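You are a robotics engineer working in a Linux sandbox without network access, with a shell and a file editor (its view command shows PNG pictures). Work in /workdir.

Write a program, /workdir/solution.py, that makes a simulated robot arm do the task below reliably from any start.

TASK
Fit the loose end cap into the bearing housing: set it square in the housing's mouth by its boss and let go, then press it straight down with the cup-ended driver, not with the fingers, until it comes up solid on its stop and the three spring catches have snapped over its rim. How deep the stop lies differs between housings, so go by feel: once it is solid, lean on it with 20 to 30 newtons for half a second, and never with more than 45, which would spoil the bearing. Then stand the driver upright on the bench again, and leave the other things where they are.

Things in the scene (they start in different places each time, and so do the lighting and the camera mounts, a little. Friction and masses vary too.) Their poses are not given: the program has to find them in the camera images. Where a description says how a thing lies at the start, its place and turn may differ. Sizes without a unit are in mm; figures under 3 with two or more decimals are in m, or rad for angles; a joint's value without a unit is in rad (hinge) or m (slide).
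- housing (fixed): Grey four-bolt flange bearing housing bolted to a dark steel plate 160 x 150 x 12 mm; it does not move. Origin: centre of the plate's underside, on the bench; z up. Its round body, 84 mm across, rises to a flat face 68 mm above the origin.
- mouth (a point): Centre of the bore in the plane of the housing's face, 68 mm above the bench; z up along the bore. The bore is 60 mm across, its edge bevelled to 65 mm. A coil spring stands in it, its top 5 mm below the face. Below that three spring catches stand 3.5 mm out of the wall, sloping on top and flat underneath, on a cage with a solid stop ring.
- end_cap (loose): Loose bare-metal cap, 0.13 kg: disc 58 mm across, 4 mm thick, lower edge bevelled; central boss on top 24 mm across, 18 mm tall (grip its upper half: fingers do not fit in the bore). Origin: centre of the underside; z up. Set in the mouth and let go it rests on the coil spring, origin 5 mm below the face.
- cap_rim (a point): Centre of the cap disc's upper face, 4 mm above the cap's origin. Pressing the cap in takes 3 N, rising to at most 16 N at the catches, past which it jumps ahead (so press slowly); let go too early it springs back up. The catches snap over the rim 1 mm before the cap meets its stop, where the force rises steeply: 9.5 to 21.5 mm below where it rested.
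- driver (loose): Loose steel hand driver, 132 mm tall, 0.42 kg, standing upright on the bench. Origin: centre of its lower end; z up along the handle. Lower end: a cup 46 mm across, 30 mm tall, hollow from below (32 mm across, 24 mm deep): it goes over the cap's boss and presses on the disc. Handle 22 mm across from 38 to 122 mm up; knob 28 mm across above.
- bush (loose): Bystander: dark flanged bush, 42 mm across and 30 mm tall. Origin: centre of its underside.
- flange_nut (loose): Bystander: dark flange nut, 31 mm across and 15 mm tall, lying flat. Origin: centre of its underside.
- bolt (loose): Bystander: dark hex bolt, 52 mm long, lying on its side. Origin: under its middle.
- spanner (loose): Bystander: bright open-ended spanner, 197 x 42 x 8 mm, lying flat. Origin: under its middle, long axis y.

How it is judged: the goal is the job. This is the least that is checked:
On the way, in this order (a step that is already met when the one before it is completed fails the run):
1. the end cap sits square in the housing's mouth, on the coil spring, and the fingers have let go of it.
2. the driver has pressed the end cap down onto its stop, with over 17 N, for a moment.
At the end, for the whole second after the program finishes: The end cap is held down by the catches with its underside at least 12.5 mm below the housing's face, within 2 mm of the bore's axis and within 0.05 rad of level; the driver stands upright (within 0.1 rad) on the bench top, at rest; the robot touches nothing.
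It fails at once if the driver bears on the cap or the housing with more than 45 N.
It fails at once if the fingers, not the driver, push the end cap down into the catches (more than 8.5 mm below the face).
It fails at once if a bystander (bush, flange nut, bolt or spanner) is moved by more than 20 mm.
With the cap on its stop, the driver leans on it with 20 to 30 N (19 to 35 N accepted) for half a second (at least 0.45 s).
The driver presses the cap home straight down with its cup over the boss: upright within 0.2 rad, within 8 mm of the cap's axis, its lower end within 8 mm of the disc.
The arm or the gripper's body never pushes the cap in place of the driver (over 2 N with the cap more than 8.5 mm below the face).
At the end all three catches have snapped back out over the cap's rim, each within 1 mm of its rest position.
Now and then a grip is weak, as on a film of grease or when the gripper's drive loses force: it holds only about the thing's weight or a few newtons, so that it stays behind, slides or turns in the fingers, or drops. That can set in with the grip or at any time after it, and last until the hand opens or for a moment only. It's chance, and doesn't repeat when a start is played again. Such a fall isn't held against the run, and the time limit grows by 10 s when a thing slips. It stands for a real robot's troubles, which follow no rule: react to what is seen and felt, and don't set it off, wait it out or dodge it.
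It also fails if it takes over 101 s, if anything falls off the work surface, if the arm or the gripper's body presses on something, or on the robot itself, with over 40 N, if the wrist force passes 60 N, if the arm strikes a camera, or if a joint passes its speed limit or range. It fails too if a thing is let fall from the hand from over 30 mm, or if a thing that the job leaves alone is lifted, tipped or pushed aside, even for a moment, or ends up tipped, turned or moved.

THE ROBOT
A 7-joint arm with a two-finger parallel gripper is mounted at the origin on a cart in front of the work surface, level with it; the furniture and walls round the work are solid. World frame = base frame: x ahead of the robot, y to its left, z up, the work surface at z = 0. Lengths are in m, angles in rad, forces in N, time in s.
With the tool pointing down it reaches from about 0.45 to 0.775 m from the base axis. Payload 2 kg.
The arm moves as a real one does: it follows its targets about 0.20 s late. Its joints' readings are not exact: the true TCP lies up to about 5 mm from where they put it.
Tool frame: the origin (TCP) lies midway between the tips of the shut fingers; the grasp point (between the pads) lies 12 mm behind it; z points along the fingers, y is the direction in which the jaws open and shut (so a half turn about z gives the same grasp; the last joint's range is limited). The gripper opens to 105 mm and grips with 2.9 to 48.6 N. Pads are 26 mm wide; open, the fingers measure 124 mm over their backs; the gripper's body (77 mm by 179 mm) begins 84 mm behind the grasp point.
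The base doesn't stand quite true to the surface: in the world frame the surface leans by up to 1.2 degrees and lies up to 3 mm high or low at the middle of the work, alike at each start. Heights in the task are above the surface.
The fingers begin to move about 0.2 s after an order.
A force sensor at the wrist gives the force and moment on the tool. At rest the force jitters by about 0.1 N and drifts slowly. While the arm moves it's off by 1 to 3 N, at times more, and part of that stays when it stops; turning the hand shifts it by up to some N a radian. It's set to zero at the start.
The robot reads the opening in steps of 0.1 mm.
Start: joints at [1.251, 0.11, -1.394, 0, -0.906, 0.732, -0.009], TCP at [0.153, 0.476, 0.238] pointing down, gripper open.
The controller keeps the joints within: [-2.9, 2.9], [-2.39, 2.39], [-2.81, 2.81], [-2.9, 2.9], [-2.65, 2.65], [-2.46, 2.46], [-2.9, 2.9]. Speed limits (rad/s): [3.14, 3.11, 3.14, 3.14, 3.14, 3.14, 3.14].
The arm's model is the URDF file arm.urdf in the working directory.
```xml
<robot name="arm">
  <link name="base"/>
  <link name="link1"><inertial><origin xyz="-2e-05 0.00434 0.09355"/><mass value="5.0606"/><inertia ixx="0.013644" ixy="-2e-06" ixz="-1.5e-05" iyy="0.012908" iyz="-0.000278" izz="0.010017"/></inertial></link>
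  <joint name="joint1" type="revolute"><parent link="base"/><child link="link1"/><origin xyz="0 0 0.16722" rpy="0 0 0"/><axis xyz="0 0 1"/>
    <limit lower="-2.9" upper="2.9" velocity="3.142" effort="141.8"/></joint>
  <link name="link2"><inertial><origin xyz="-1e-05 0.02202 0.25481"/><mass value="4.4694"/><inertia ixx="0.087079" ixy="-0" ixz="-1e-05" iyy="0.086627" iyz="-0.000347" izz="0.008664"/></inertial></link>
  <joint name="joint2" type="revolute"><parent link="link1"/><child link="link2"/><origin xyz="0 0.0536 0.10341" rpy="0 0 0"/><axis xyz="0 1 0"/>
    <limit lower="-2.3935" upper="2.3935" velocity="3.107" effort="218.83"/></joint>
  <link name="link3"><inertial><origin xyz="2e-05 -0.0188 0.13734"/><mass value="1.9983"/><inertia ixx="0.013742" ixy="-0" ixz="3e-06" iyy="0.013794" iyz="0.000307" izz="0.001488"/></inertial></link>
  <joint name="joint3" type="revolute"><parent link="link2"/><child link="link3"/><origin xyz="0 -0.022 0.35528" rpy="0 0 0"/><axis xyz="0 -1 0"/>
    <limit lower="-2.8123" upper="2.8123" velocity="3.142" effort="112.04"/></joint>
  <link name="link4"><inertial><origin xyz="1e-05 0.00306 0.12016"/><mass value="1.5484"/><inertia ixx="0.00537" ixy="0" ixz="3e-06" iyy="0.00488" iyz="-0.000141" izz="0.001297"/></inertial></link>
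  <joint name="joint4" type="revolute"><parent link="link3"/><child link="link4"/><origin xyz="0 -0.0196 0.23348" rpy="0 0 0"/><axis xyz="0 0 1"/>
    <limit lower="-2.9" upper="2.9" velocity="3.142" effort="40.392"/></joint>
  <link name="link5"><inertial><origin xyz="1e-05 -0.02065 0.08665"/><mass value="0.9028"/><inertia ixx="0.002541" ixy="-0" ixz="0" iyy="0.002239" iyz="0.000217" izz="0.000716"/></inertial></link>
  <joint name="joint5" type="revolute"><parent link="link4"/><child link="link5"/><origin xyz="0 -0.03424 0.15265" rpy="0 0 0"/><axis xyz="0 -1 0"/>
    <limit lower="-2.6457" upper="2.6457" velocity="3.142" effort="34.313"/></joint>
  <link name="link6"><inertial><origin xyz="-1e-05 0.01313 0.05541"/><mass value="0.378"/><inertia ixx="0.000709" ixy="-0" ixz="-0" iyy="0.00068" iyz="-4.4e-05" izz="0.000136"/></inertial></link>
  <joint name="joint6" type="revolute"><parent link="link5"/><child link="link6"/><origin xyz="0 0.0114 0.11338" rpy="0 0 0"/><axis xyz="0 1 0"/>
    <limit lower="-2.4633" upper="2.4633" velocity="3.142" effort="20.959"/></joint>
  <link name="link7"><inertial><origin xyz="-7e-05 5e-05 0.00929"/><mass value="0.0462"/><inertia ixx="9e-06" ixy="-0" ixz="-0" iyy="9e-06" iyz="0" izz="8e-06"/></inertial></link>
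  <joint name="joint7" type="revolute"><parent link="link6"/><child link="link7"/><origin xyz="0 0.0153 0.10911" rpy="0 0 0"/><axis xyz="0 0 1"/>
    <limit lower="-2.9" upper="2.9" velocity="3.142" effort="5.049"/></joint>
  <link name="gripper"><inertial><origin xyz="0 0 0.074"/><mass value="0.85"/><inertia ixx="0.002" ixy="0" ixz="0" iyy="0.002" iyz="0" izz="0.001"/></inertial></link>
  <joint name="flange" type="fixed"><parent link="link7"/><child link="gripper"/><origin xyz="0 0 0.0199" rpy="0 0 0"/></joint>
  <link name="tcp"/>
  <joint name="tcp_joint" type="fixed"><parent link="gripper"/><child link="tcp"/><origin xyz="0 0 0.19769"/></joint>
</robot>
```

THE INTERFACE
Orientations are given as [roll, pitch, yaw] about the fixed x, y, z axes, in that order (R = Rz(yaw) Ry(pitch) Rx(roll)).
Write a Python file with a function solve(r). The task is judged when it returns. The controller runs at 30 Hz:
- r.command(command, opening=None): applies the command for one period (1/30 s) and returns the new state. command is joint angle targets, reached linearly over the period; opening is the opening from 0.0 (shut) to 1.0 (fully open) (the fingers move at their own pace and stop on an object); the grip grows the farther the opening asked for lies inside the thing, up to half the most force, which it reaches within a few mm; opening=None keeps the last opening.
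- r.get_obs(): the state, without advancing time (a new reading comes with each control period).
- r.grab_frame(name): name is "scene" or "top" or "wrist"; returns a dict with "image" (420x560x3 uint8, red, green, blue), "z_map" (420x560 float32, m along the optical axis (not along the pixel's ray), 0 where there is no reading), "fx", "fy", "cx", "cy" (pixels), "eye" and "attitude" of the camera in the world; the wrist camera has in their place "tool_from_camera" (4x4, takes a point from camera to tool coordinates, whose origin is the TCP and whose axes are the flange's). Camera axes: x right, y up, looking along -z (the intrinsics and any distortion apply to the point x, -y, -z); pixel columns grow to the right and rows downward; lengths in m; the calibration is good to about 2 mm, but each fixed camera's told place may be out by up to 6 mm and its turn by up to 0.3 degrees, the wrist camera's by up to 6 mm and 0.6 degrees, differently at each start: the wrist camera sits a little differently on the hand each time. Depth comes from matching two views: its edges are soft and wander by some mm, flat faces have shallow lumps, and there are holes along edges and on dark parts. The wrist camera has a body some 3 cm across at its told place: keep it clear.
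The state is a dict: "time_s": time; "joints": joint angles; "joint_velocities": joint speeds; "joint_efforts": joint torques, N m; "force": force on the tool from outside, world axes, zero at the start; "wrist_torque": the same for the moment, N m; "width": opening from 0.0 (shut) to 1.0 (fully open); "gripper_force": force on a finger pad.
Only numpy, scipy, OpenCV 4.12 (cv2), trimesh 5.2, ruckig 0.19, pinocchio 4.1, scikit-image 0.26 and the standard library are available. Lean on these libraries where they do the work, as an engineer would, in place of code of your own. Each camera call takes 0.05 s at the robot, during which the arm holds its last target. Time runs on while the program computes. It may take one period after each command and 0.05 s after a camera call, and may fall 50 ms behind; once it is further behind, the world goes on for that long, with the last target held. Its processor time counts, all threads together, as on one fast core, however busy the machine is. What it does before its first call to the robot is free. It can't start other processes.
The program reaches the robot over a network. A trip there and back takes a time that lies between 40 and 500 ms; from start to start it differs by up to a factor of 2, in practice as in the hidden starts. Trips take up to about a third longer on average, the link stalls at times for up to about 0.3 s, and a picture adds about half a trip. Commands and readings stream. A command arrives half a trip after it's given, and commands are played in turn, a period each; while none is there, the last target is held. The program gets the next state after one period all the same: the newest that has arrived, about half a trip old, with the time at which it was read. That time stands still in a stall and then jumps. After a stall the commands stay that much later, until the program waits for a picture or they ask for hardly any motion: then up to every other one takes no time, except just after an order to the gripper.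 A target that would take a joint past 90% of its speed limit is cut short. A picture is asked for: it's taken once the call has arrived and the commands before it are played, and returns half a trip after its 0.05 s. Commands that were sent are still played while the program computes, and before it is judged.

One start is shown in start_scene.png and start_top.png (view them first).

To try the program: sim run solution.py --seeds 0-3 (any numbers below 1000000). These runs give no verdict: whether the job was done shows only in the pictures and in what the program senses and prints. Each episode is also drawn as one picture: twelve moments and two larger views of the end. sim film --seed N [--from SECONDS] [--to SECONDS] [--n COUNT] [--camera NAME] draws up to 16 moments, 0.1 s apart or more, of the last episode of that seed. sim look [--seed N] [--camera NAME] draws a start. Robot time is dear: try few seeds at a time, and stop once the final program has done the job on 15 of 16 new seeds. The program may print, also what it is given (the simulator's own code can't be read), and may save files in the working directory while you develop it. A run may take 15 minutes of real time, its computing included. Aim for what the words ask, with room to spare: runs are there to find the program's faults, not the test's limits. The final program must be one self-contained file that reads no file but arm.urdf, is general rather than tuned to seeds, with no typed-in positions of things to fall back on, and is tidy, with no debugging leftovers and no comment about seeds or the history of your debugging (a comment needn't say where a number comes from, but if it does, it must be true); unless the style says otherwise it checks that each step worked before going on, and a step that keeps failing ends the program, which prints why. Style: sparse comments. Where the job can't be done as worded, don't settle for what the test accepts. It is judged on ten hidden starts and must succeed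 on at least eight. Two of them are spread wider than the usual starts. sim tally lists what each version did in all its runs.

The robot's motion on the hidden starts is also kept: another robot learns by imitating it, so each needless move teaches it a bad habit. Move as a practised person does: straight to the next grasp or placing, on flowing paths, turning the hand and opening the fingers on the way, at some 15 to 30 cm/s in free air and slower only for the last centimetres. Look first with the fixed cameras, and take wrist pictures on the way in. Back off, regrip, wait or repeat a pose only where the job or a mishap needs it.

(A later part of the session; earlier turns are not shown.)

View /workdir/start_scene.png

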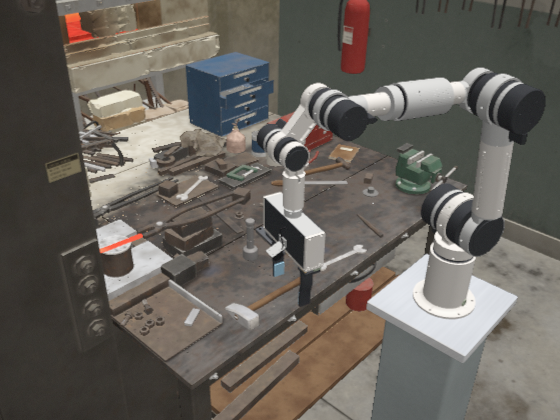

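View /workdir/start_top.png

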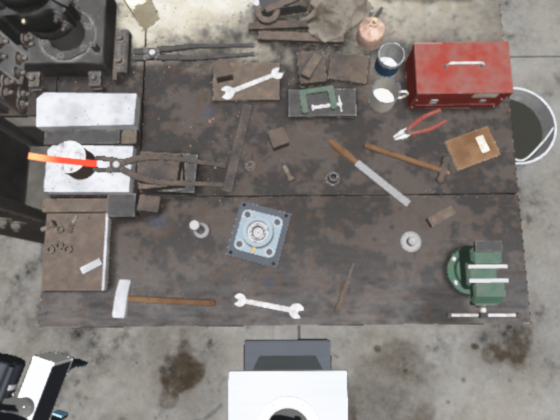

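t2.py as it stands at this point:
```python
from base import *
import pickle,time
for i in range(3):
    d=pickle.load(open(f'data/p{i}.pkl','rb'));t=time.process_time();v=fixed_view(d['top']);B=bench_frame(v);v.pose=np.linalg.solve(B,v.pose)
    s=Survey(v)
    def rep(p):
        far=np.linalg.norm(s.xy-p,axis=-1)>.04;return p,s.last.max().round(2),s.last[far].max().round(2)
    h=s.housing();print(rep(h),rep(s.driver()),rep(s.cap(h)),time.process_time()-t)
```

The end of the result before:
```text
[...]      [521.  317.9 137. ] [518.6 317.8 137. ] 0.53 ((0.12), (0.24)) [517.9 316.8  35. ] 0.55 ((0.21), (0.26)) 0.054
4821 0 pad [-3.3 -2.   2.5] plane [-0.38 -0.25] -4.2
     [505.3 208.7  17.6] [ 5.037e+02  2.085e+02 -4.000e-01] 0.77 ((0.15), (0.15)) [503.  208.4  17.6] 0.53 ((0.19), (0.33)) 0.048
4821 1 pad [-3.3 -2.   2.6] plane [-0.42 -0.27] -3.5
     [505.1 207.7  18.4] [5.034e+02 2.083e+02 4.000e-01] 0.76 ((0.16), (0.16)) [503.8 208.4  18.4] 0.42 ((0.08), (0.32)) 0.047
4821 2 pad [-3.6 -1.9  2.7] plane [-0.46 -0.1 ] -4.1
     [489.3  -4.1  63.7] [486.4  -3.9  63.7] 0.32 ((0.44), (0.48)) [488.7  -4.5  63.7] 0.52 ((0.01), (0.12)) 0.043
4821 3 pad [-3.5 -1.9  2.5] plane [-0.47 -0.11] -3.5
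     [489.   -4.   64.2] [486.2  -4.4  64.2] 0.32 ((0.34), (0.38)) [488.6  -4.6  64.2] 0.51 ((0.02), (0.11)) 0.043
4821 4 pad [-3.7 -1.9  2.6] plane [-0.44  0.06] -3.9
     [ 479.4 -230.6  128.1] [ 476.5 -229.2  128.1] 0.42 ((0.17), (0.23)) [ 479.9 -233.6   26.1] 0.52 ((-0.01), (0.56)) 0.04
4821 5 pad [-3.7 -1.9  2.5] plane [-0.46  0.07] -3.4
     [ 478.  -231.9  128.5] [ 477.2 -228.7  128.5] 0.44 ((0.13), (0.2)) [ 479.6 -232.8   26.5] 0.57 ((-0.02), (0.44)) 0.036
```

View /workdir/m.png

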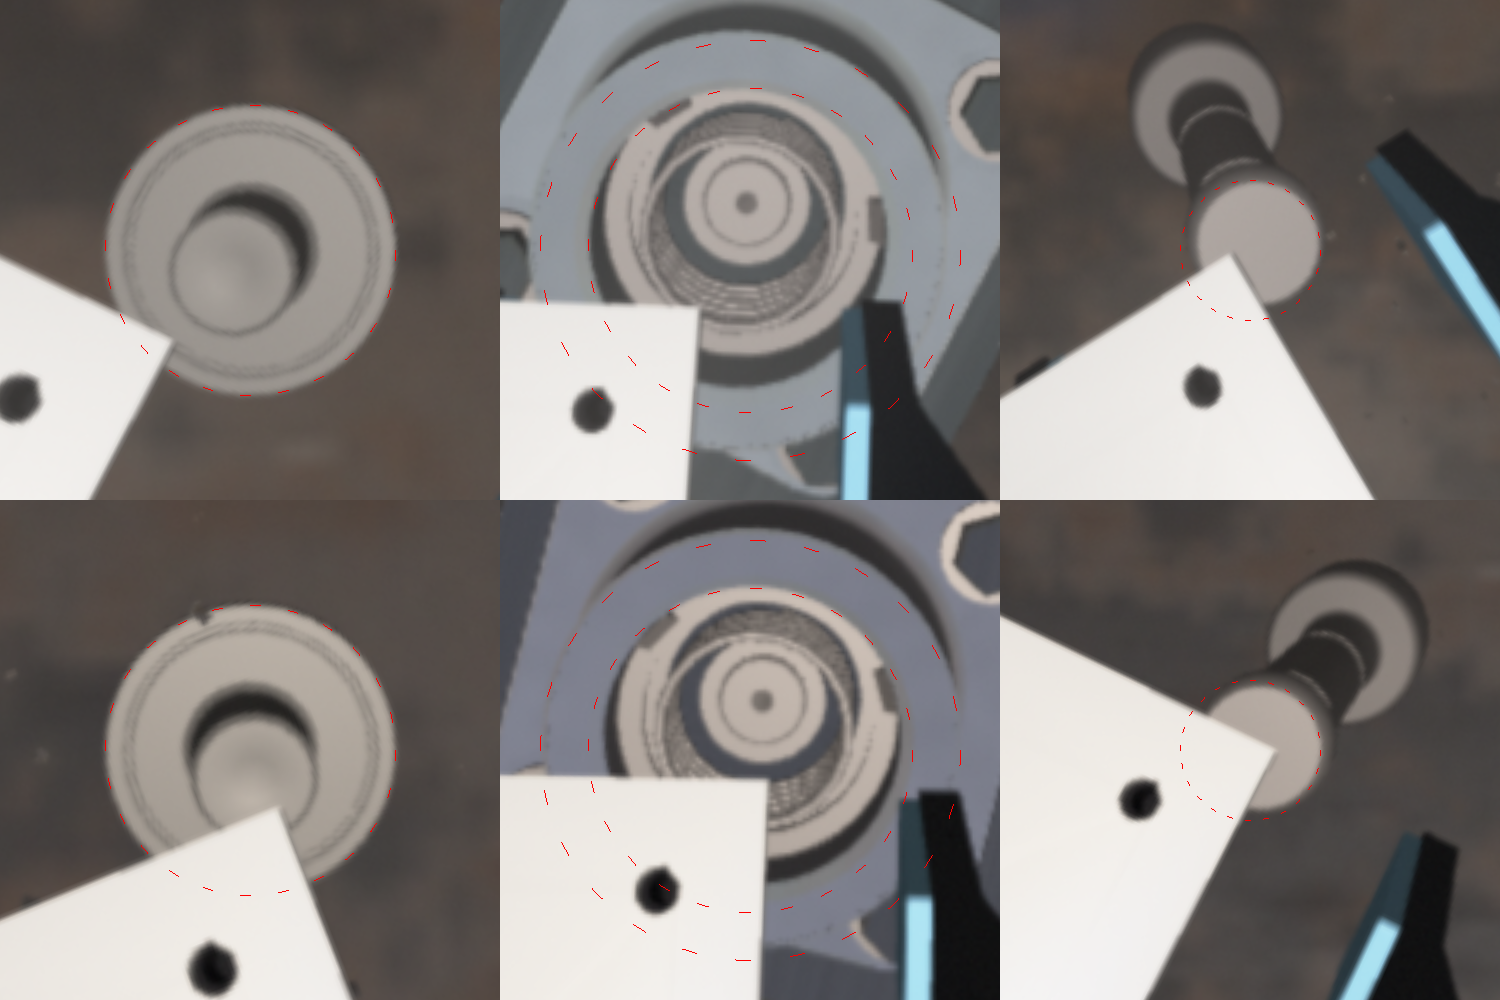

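```bash
cd /workdir; cat > t4.py <<'E'
exec(open('base.py').read());exec(open('fine.py').read())
import pickle
for i,pts in ((0,[(325+(775-640)/4,225+105/4),(325+(826-640)/4,225+226/4),(325+(810-640)/4,225+98/4)]),(2,[(325+(770-640)/4,225+(1039-960)/4),(325+(828-640)/4,225+(1158-960)/4),(325+(805-640)/4,225+(1030-960)/4)])):
    w=pickle.load(open(f'data/p{i}.pkl','rb'))['wrist'];M=w['tool_from_camera'].copy();M[:3,3]-=pad_error(View(w,M),.105);v=View(w,M)
    for uv in pts:
        p=v.cast(np.array([uv])-.5,0)[0];d=p-M[:3,3];print((M[:3,3]+d*(-.0125-M[0,3])/d[0]).round(4))
    P=v.points[v.valid&(v.depth<.22)];P=P[P[:,1]<-.04]
    for z in np.arange(-.1,0,.01):
        Q=P[abs(P[:,2]-z)<.002]
        if len(Q)>10: print(round(z,3),np.percentile(Q[:,:2],[2,98],axis=0).round(4).T.tolist())
E
python t4.py
```

```text
[-0.0125 -0.0541 -0.0033]
[-0.0125 -0.0537 -0.0346]
[-0.0125 -0.0587 -0.0011]
-0.1 [[-0.0183, -0.0084], [-0.0846, -0.0551]]
-0.09 [[-0.0135, 0.0005], [-0.0658, -0.0562]]
-0.08 [[-0.0132, 0.01], [-0.0929, -0.0575]]
-0.07 [[-0.013, 0.0118], [-0.0687, -0.0584]]
-0.06 [[-0.013, 0.0122], [-0.068, -0.0588]]
-0.05 [[-0.013, 0.0133], [-0.0656, -0.0565]]
-0.04 [[-0.0129, 0.018], [-0.0736, -0.0551]]
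-0.03 [[-0.0134, 0.0376], [-0.0707, -0.0521]]
-0.02 [[-0.0129, 0.04], [-0.0722, -0.0523]]
-0.01 [[-0.0132, 0.0357], [-0.0656, -0.0523]]
[-0.0125 -0.0533 -0.0037]
[-0.0125 -0.0536 -0.0349]
[-0.0125 -0.058  -0.0008]
-0.1 [[-0.0189, -0.0065], [-0.081, -0.0554]]
-0.09 [[-0.0137, 0.0033], [-0.0658, -0.0567]]
-0.08 [[-0.0134, 0.0102], [-0.0698, -0.0577]]
-0.07 [[-0.0133, 0.0119], [-0.0744, -0.0588]]
-0.06 [[-0.0132, 0.0126], [-0.0715, -0.0588]]
-0.05 [[-0.0132, 0.0127], [-0.0673, -0.0566]]
-0.04 [[-0.013, 0.0229], [-0.0685, -0.0552]]
-0.03 [[-0.013, 0.0305], [-0.0719, -0.052]]
-0.02 [[-0.013, 0.0309], [-0.0724, -0.0522]]
-0.01 [[-0.0129, 0.0144], [-0.0628, -0.0522]]
```

```bash
cd /workdir; cat > solution.py <<'E'
"""Seat the end cap in the bearing housing and press it home with the driver."""
from collections import deque

import cv2
import numpy as np
import pinocchio as pin
from scipy import ndimage
from scipy.optimize import least_squares
from scipy.spatial.transform import Rotation

DT = 1 / 30
UP = np.array([0.0, 0.0, 1.0])

FACE_Z, BODY_R, BORE_R, SEAT_DEPTH = 0.068, 0.042, 0.030, 0.005
DISC_Z, DISC_R, BOSS_Z, BOSS_R = 0.004, 0.029, 0.022, 0.012
DRIVER_Z, KNOB_TOP_R, HANDLE_R, CUP_Z, CUP_R = 0.132, 0.0125, 0.011, 0.030, 0.023
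STROKE, PAD_THICKNESS, PAD_REACH = 0.105, 0.003, 0.033

CAP_GRIP_Z, DRIVER_GRIP_Z = 0.012, 0.086  # fingertips above the thing's underside
CAP_GAP, DRIVER_GAP = 0.046, 0.056
VIEW_SETBACK = 0.02  # a plate on the hand hides what lies straight below it
PRESS_FORCE = 25.0
TRIES = 4


class Failure(Exception):
    """The job cannot go on."""


class Slip(Exception):
    """The held thing has left the fingers."""


def transform(T, points):
    return points @ T[:3, :3].T + T[:3, 3]


def rigid(R, p):
    T = np.eye(4)
    T[:3, :3], T[:3, 3] = R, p
    return T


def at(xy, z):
    return np.array([xy[0], xy[1], z])


def heading(yaw):
    return np.array([np.cos(yaw), np.sin(yaw), 0.0])


def hand_rotation(yaw):
    """Fingers down, wrist camera on the side that yaw points to."""
    return Rotation.from_euler("xyz", [0, np.pi, yaw]).as_matrix()


def fit_plane(points, tolerances):
    A, keep = np.c_[points[:, :2], np.ones(len(points))], np.ones(len(points), bool)
    for tolerance in tolerances:
        plane = np.linalg.lstsq(A[keep], points[keep, 2], rcond=None)[0]
        keep = abs(A @ plane - points[:, 2]) < tolerance
    return plane


class View:
    """A picture together with the pose of its camera."""

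    def __init__(self, frame, pose):
        self.image, self.valid = frame["image"], frame["z_map"] > 0
        self.focal = np.array([frame["fx"], -frame["fy"]])
        self.centre = np.array([frame["cx"], frame["cy"]])
        self.pose = pose
        v, u = np.indices(self.valid.shape)
        self.points = transform(pose, self.rays(np.dstack([u, v])) * frame["z_map"][..., None])
        self.hand = np.zeros_like(self.valid)

    def shift(self, T):
        self.pose, self.points = T @ self.pose, transform(T, self.points)

    def rays(self, uv):
        return np.concatenate([(uv - self.centre) / self.focal, -np.ones_like(uv[..., :1])], axis=-1)

    def cast(self, uv, z):
        rays = self.rays(uv) @ self.pose[:3, :3].T
        return self.pose[:3, 3] + rays * (z - self.pose[2, 3]) / rays[:, 2:]

    def sample(self, layer, points):
        p = transform(np.linalg.inv(self.pose), points)
        uv = (p[..., :2] / -p[..., 2:] * self.focal + self.centre).astype(np.float32)
        return cv2.remap(layer.astype(np.float32), uv[..., 0], uv[..., 1], cv2.INTER_LINEAR)

    def cloud(self):
        return self.points[self.valid & ~self.hand]


def bench_frame(view):
    """Pose of a frame near the base whose z = 0 plane is the bench top."""
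    p = view.cloud()[::3]
    reach = np.hypot(p[:, 0], p[:, 1])
    p = p[(reach > 0.4) & (reach < 0.85) & (p[:, 0] > abs(p[:, 1])) & (abs(p[:, 2]) < 0.03)]
    a, b, c = fit_plane(p, (0.012, 0.008, 0.005, 0.004, 0.004))
    return rigid(Rotation.from_rotvec([b, -a, 0]).as_matrix(), [0, 0, c])


class Survey:
    """Rough places of things, from a plan view of the bench."""

    CELL, CORNER, SHAPE = 0.003, (0.2, -0.7), (260, 467)

    def __init__(self, view):
        self.view = view
        self.xy = np.moveaxis(np.indices(self.SHAPE), 0, -1) * self.CELL + self.CORNER
        reach = np.linalg.norm(self.xy, axis=-1)
        self.reachable = (reach > 0.36) & (reach < 0.82) & (self.xy[..., 0] > 0.3)
        nearest = ndimage.distance_transform_edt(~view.valid, return_distances=False, return_indices=True)
        self.height = view.points[..., 2][tuple(nearest)]
        p = view.cloud()
        self.raised = p[(p[:, 2] > 0.01) & (p[:, 2] < 0.4) & (p[:, 0] > 0.3) & (np.hypot(p[:, 0], p[:, 1]) < 1)]

    def plan(self, layer, z):
        return self.view.sample(layer, np.dstack([self.xy, np.full(self.SHAPE, z)]))

    def band(self, layer, inner, outer):
        """Mean of layer over a ring round each cell."""
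        n = int(outer / self.CELL) + 1
        r = np.hypot(*np.mgrid[-n:n + 1, -n:n + 1]) * self.CELL
        kernel = ((r >= inner) & (r <= outer)).astype(np.float32)
        return cv2.filter2D(layer.astype(np.float32), -1, kernel / kernel.sum())

    def best(self, score, least):
        score = ndimage.gaussian_filter(score, 1.0) * self.reachable
        cell = np.unravel_index(score.argmax(), self.SHAPE)
        return at(self.xy[cell], 0) if score[cell] > least else None

    def housing(self):
        h = self.plan(self.height, FACE_Z)
        face = self.band(abs(h - FACE_Z) < 0.012, BORE_R, 0.040)
        return self.best(face * self.band(h < 0.055, 0.050, 0.075), 0.4)

    def driver(self):
        h = self.plan(self.height, DRIVER_Z)
        knob = self.band(abs(h - DRIVER_Z) < 0.015, 0, 0.013)
        alone = self.band(h < 0.11, 0.021, 0.04) ** 4 * (self.band(h > 0.11, 0.03, 0.06) < 0.02)
        return self.best(knob * alone, 0.25)

    def cap(self, housing):
        h = self.plan(self.height, 0.01)
        grey = self.plan(cv2.cvtColor(self.view.image, cv2.COLOR_RGB2GRAY), DISC_Z)
        grey = ndimage.gaussian_filter(np.log(grey + 10), 0.7)
        steps = []
        for angle in np.arange(16) * np.pi / 8:
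            way = heading(angle)[:2] / self.CELL
            inside, outside = (np.roll(grey, np.rint(-r * way).astype(int), (0, 1)) for r in (0.023, 0.035))
            steps.append(inside - outside)
        disc = np.clip(np.sort(steps, axis=0)[2:8].mean(0) / 0.4, 0, 1.5)
        boss = np.clip((self.band(h, 0, 0.009) - self.band(h, 0.020, 0.028)) / 0.010, 0, 1)
        low = self.band(h, 0, 0.028) < 0.028
        clear = np.linalg.norm(self.xy - housing[:2], axis=-1) > 0.06
        return self.best(disc * boss * low * clear, 0.15)


def pad_error(view, gap):
    """How far the pad's bright upper end is seen from where it is, in a view posed in the tool frame."""
    expected = np.array([0, -(gap + PAD_THICKNESS) / 2, -PAD_REACH])
    rgb = view.image.astype(np.float32)
    near = view.valid & (abs(view.points - expected) < [0.026, 0.012, 0.012]).all(-1)
    blue = near & (rgb[..., 2] > 1.15 * rgb[..., 0])
    if blue.sum() < 200:
        return None
    bright = rgb[..., 2] > 0.8 * np.sort(rgb[blue, 2])[-100]
    labels, _ = ndimage.label(bright & ndimage.binary_closing(blue, iterations=2))
    strip = labels == np.bincount(labels[labels > 0], minlength=1).argmax()
    z = np.median(view.points[strip & near, 2])
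    flat = view.cast(np.argwhere(strip)[:, ::-1], z)
    low, high = np.percentile(flat[:, 0], [2, 98])
    if not 0.021 < high - low < 0.029:
        return None
    return np.array([(low + high) / 2, np.median(flat[:, 1]), z]) - expected


def find_level(view, guess, inner, outer, spread=0.02, rise=0.012, least=0.25):
    """Centre of a raised level ring or disc near guess, from depth; None if there is none."""
    n = round((outer + spread + 0.007) / 0.001)
    offsets = np.moveaxis(np.mgrid[-n:n + 1, -n:n + 1], 0, -1) * 0.001
    r = np.linalg.norm(offsets, axis=-1)
    points = view.cloud()
    points = points[(abs(points[:, 2] - guess[2]) < rise)]
    points = points[np.linalg.norm(points[:, :2] - guess[:2], axis=1) < outer + spread]
    if len(points) < 100:
        return None
    counts, edges = np.histogram(points[:, 2], np.arange(-rise, rise + 0.002, 0.001) + guess[2])
    z = edges[np.convolve(counts, [1, 2, 1], "same").argmax()] + 0.0005
    z = np.median(points[abs(points[:, 2] - z) < 0.002, 2])
    grid = np.dstack([offsets + guess[:2], np.full(r.shape, z)])
    height = view.sample(np.where(view.valid & ~view.hand, view.points[..., 2], np.nan), grid)
    on, below = (abs(height - z) < 0.0025).astype(np.float32), height < z - 0.0025
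    ring = ((r >= inner) & (r <= outer)).astype(np.float32)
    kernel = ring - ((r > outer) & (r < outer + 0.006))
    score = cv2.filter2D(on - below, -1, kernel, borderType=cv2.BORDER_CONSTANT)
    cell = np.unravel_index(np.where(r <= spread, score, -np.inf).argmax(), r.shape)
    return grid[cell] if cv2.filter2D(on, -1, ring / ring.sum())[cell] > least else None


def fit_circles(view, centre, radii, window=0.003):
    """Refine centre from the colour edges of level circles round it; None if they are not there."""
    if centre is None:
        return None
    pitch = 0.00025
    ways = np.array([heading(a) for a in np.linspace(0, 2 * np.pi, 120, endpoint=False)])
    steps = np.arange(-window - 0.002, window + 0.0021, pitch)
    strength = []
    for radius in radii:
        rays = centre + ways[:, None] * (radius + steps)[:, None]
        slope = ndimage.gaussian_filter1d(view.sample(view.image, rays), 1.6, axis=1, order=1)
        strength.append(np.linalg.norm(slope, axis=-1) * ~view.sample(view.hand, rays).any(1, keepdims=True))
    strength, ways = np.vstack(strength), np.tile(ways[:, :2], (len(radii), 1))
    shifts = np.mgrid[-window:window:pitch, -window:window:pitch].reshape(2, -1).T
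    shifts = shifts[np.linalg.norm(shifts, axis=1) <= window]
    index = np.rint((shifts @ ways.T - steps[0]) / pitch).astype(int)
    shift = shifts[np.sqrt(strength)[np.arange(len(ways)), index].sum(1).argmax()]
    close = strength * (abs(steps - (ways @ shift)[:, None]) < 0.001)
    found = close.max(1) > 1.0
    if found.sum() < 20:
        return None
    offsets, ways = steps[close.argmax(1)][found], ways[found]
    fit = least_squares(lambda s: (ways @ s - offsets) * 1000, shift, loss="cauchy", f_scale=0.3)
    print("   circ", radii, (centre*1000).round(1), (fit.x*1000).round(1), found.sum(), np.sum(abs(fit.fun) < 0.5)) #DBG
    return centre + at(fit.x, 0) if np.sum(abs(fit.fun) < 0.5) >= 18 else None


def locate(view, guess, inner, outer, radii, **search):
    rough = find_level(view, guess, inner, outer, **search)
    fine = fit_circles(view, rough, radii)
    return rough if fine is None else fine


def timed_path(corners, speed, straight, blend=0.1, accel=0.7):
    """Positions, one per period, along the corners with the bends rounded but both ends left straight."""
    corners = np.array(corners, float)
    corners = corners[np.r_[True, np.linalg.norm(np.diff(corners, axis=0), axis=1) > 1e-5]]
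    if len(corners) == 1:
        return corners
    legs = np.diff(corners, axis=0)
    lengths = np.linalg.norm(legs, axis=1)
    cut = 0.49 * lengths
    cut[[0, -1]] = np.maximum(lengths[[0, -1]] - straight, 0.1 * lengths[[0, -1]])
    legs *= (np.minimum(cut, blend) / lengths)[:, None]
    t = np.linspace(0, 1, 40)[:, None]
    bends = [c - (1 - t) ** 2 * a + t ** 2 * b for c, a, b in zip(corners[1:], legs, legs[1:])]
    knots = np.vstack([corners[0], *bends, corners[-1]])
    along = np.r_[0, np.cumsum(np.linalg.norm(np.diff(knots, axis=0), axis=1))]
    s, ds = np.linspace(0, along[-1], 10 + int(along[-1] / 0.003), retstep=True)
    points = np.column_stack([np.interp(s, along, k) for k in knots.T])
    curvature = np.linalg.norm(np.diff(points, 2, axis=0), axis=1) / ds ** 2
    limit = np.r_[0, np.minimum(speed ** 2, 1.5 * accel / (curvature + 1e-6)), 0]
    v = np.sqrt((limit + 2 * accel * abs(s - s[:, None])).min(axis=1))
    times = np.r_[0, np.cumsum(2 * ds / (v[1:] + v[:-1]))]
    ticks = np.arange(-3, times[-1] / DT + 4) * DT
    path = np.column_stack([np.interp(ticks, times, k) for k in points.T])
    return ndimage.convolve1d(path, np.array([1, 2, 3, 4, 3, 2, 1]) / 16, axis=0, mode="nearest")[1:]


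class Arm:
    """Streams hand poses to the robot and takes pictures, all in the bench frame."""

    def __init__(self, r):
        self.model = pin.buildModelFromUrdf("arm.urdf")
        self.data = self.model.createData()
        self.tcp = self.model.getFrameId("tcp")
        self.r, self.bench = r, np.eye(4)
        self.state = r.get_obs()
        self.q = np.array(self.state["joints"])
        self.posture = self.q.copy()
        self.gap, self.held = STROKE, None
        self.forces, self.zero = deque([self.state["force"]], 3), np.zeros(3)
        self.mount_error = None

    def set_bench(self, bench):
        self.bench = bench
        T = self.pose(self.q)
        self.position, self.yaw = T[:3, 3], np.arctan2(-T[1, 0], -T[0, 0])
        self.lean = pin.log3(T[:3, :3] @ hand_rotation(self.yaw).T)

    def pose(self, q):
        pin.framesForwardKinematics(self.model, self.data, np.array(q))
        return np.linalg.solve(self.bench, self.data.oMf[self.tcp].homogeneous)

    @property
    def measured(self):
        return self.pose(self.state["joints"])[:3, 3]

    @property
    def width(self):
        return self.state["width"] * STROKE

    @property
    def force(self):
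        return np.mean(self.forces, axis=0) - self.zero

    def tare(self):
        self.zero = np.mean(self.forces, axis=0)

    def inverse(self, target):
        goal, q = self.bench @ target, self.q.copy()
        for i in range(4):
            J = pin.computeFrameJacobian(self.model, self.data, q, self.tcp, pin.LOCAL_WORLD_ALIGNED)
            now = pin.updateFramePlacement(self.model, self.data, self.tcp)
            error = np.r_[goal[:3, 3] - now.translation, pin.log3(goal[:3, :3] @ now.rotation.T)]
            pull = np.zeros(7)
            if i == 0:
                pull[4:6] = (self.posture - q)[4:6] * min(0.03, 10 * np.linalg.norm(error[:3]))
            q += pull + J.T @ np.linalg.solve(J @ J.T + 1e-6 * np.eye(6), error - J @ pull)
        return q

    def step(self, position=None):
        if position is not None:
            self.position = np.array(position)
            self.q = self.inverse(rigid(pin.exp3(self.lean) @ hand_rotation(self.yaw), self.position))
        self.state = self.r.command(self.q, self.gap / STROKE)
        self.forces.append(self.state["force"])
        if self.held is not None and self.width < self.held - 0.004:
            self.held = None
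            raise Slip

    def hold(self, seconds):
        for _ in range(round(seconds / DT)):
            self.step()

    def move(self, waypoints, yaw=None, speed=0.28, straight=0.015):
        path = timed_path([self.position, *waypoints], speed, straight)
        start, lean = self.yaw, self.lean
        turn = 0 if yaw is None else yaw - start
        for i, point in enumerate(path):
            s = min(1, (i + 1) / (0.85 * len(path)))
            s = s * s * (3 - 2 * s)
            self.yaw, self.lean = start + s * turn, lean * (1 - s)
            self.step(point)

    def grip(self, size):
        """Shut the fingers; True if they have stopped on something of that size."""
        self.gap = 0.0
        widths = deque(maxlen=4)
        for _ in range(75):
            self.step()
            widths.append((self.state["time_s"], self.width))
            (t0, w0), (t1, w1) = widths[0], widths[-1]
            if t1 - t0 > 0.05 and w1 < size + 0.008 and w0 - w1 < 0.0003 or w1 < size - 0.005:
                break
        self.held = size if abs(self.width - size) < 0.003 else None
        print("grip", self.width, self.state["gripper_force"], self.force.round(1)) #DBG
        return self.held is not None

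    def release(self, gap):
        self.gap, self.held = gap, None
        wide = min(self.width + 0.006, gap - 0.002)
        for _ in range(60):
            self.step()
            if self.width > wide:
                return
        raise Failure("the fingers do not open")

    def look_top(self):
        frame = self.r.grab_frame("top")
        pose = rigid(Rotation.from_euler("xyz", frame["attitude"]).as_matrix(), frame["eye"])
        return View(frame, np.linalg.solve(self.bench, pose))

    def look(self):
        self.hold(0.2)
        frame = self.r.grab_frame("wrist")
        self.state = self.r.get_obs()
        view = View(frame, np.array(frame["tool_from_camera"]))
        if self.mount_error is None:
            self.mount_error = pad_error(view, self.width)
            print("mount", self.mount_error) #DBG
        if self.mount_error is not None:
            view.shift(rigid(np.eye(3), -self.mount_error))
        view.hand = ndimage.binary_dilation(view.valid & (view.points[..., 2] < 0.002), iterations=3)
        # The picture is a little older than the joint readings.
        view.tool = self.pose(self.state["joints"] - 0.06 * self.state["joint_velocities"])
        view.shift(view.tool)
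        return view
E
cat > job1.py <<'E'

def solve(r):
    a=Arm(r); v=a.look_top(); B=bench_frame(v); v.shift(np.linalg.inv(B)); a.set_bench(B)
    s=Survey(v); h=s.housing(); d=s.driver(); c=s.cap(h); print(h,d,c)
    az=lambda p:np.arctan2(p[1],p[0])
    back=lambda p,z:at(p-VIEW_SETBACK*heading(az(p)),z)
    def mark(n): print(n,len(r.log),round(a.state['time_s'],2),(a.position*1000).round(1),(a.measured*1000).round(1),a.force.round(1))
    a.gap=CAP_GAP
    a.move([at(c*.8,.2),back(c,.075)],az(c))
    v=a.look(); b=find_level(v,at(c,BOSS_Z),0,BOSS_R,rise=.01); c=fit_circles(v,b-UP*(BOSS_Z-DISC_Z),[DISC_R])-UP*DISC_Z
    a.move([c+UP*.045,c+UP*CAP_GRIP_Z],speed=.15); a.grip(.024); mark('gripped')
    z=c[2]+FACE_Z+.035+CAP_GRIP_Z
    a.move([at(c,z),back(h,z)],az(h)); v=a.look()
    m=locate(v,at(h,c[2]+FACE_Z),BORE_R,BODY_R,[BORE_R,BODY_R],rise=.008)
    t=v.tool[:3,3]; k=locate(v,t-UP*(CAP_GRIP_Z-DISC_Z),BOSS_R,DISC_R,[DISC_R],spread=.006,rise=.005,least=.1)
    off=k-UP*DISC_Z-t; print('cap off',(off*1000).round(1))
    a.tare(); g=m-off
    a.move([g+UP*.025,g+UP*.003],speed=.1); mark('above')
    while a.position[2]>g[2]-.006 and a.force[2]<4: a.step(a.position-UP*.008*DT)
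    a.hold(.5); mark('seated'); a.release(CAP_GAP); a.gap=DRIVER_GAP
    z=c[2]+DRIVER_Z+.035
    a.move([at(a.position,z),back(d,z)],az(d)); v=a.look()
    d=locate(v,at(d,c[2]+DRIVER_Z),0,KNOB_TOP_R,[KNOB_TOP_R])-UP*DRIVER_Z
    locate(v,d+UP*CUP_Z,HANDLE_R,CUP_R,[CUP_R],rise=.005)
    a.move([d+UP*.145,d+UP*DRIVER_GRIP_Z],speed=.15); a.grip(.022); mark('gripped')
    z=m[2]+.045+DRIVER_GRIP_Z
    a.move([at(d,z),back(m,z)],az(h)); v=a.look()
    m2=locate(v,m,BORE_R,BODY_R,[BODY_R],rise=.004,spread=.005)
    t=v.tool[:3,3]; k=locate(v,t-UP*(DRIVER_GRIP_Z-CUP_Z),HANDLE_R,CUP_R,[CUP_R],spread=.012,rise=.008,least=.1)
    off=k-UP*CUP_Z-t; print('drv off',(off*1000).round(1))
    g=m-off; a.move([g+UP*.035,g+UP*.003],speed=.08); a.hold(.4); a.tare(); mark('over')
    while a.position[2]>g[2]-.035 and a.force[2]<21: a.step(a.position-UP*.002*DT)
    mark('solid'); a.hold(1.2); mark('held')
    for i in range(60): a.step(a.position+UP*.004*DT)
    mark('backed')
    z=m[2]+.03+DRIVER_GRIP_Z
    a.move([at(a.position,z),at(d,z),d+UP*(DRIVER_GRIP_Z+.004)],az(d),straight=.03); a.hold(.4); a.tare(); mark('down')
    while a.position[2]>d[2]+DRIVER_GRIP_Z-.006 and a.force[2]<3: a.step(a.position-UP*.005*DT)
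    a.hold(.5); mark('stood'); a.release(DRIVER_GAP); a.move([a.position+UP*.08]); a.look()
E
cat solution.py job1.py rec.py > dev.py; sim run dev.py --seeds 6
```

```text
seed 6: ran (38.13 s, 0.12 s of it while the program computed)
  peaks (forces smoothed over 0.04 s; joint_speed as a share of its limit): {'wrist_N': 20.98, 'joint_speed': 0.21}
  printed:
    [ 0.491 -0.004  0.   ] [ 0.491 -0.361  0.   ] [0.401 0.266 0.   ]
    mount [ 0.00066542 -0.00221067 -0.00541249]
       circ [0.029] [401.  266.    2.4] [-0.9 -0.4] 120 120
    grip 0.023174272675413575 24.30190129147377 [-0.5 -0.   2.8]
    gripped 115 4.39 [400.1 265.6  10.4] [400.8 265.7  11.1] [-0.5 -0.   2.8]
       circ [0.03, 0.042] [493.   -1.   65.7] [-0.6 -0.1] 178 144
       circ [0.029] [468.3  -4.5 105.2] [-0.4  1.2] 53 39
    cap off [ -2.4   0.2 -12.1]
    above 202 7.51 [494.8  -1.3  80.8] [494.1  -3.5  91.2] [ 0.2 -0.4 -0.2]
    seated 251 9.14 [494.8  -1.3  71.8] [495.   -1.4  72. ] [-0.4  0.2  3.5]
       circ [0.0125] [ 490.  -361.   129.4] [-0.5  1.1] 120 93
       circ [0.023] [ 487.5 -357.9   29.7] [-0.6 -1. ] 77 41
    grip 0.021425270964061608 24.30588774383068 [-0.6 -0.9  3. ]
    gripped 384 13.78 [ 489.5 -359.9   83.4] [ 489.4 -360.4   83.9] [-0.6 -0.9  3. ]
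       circ [0.042] [491.4  -1.1  65.2] [-0.   0.9] 102 79
       circ [0.023] [469.1  -2.6 143.2] [1.2 1.3] 68 49
    drv off [ -1.8   0.3 -83.6]
    over 498 17.88 [494.3  -1.4 152.3] [494.3  -1.4 153. ] [0. 0. 0.]
    solid 782 27.33 [494.3  -1.4 133.4] [494.7  -1.4 136.2] [-3.3  0.7 21.4]
    held 818 28.54 [494.3  -1.4 133.4] [494.7  -1.4 136.2] [-4.1  0.7 24.7]
    backed 878 30.54 [494.3  -1.4 141.4] [494.4  -1.4 136.3] [-0.3  0.7 17.6]
    down 963 33.38 [ 489.5 -359.9   87.4] [ 490.  -359.7   89.1] [0. 0. 0.]
    stood 1010 34.94 [ 489.5 -359.9   82.1] [ 489.7 -360.3   83.9] [-2.   1.7 12.5]
    saved data/r_12759.pkl
seed 6 drawn, picture: /workdir/pics/film_6_6.png
1 run
```

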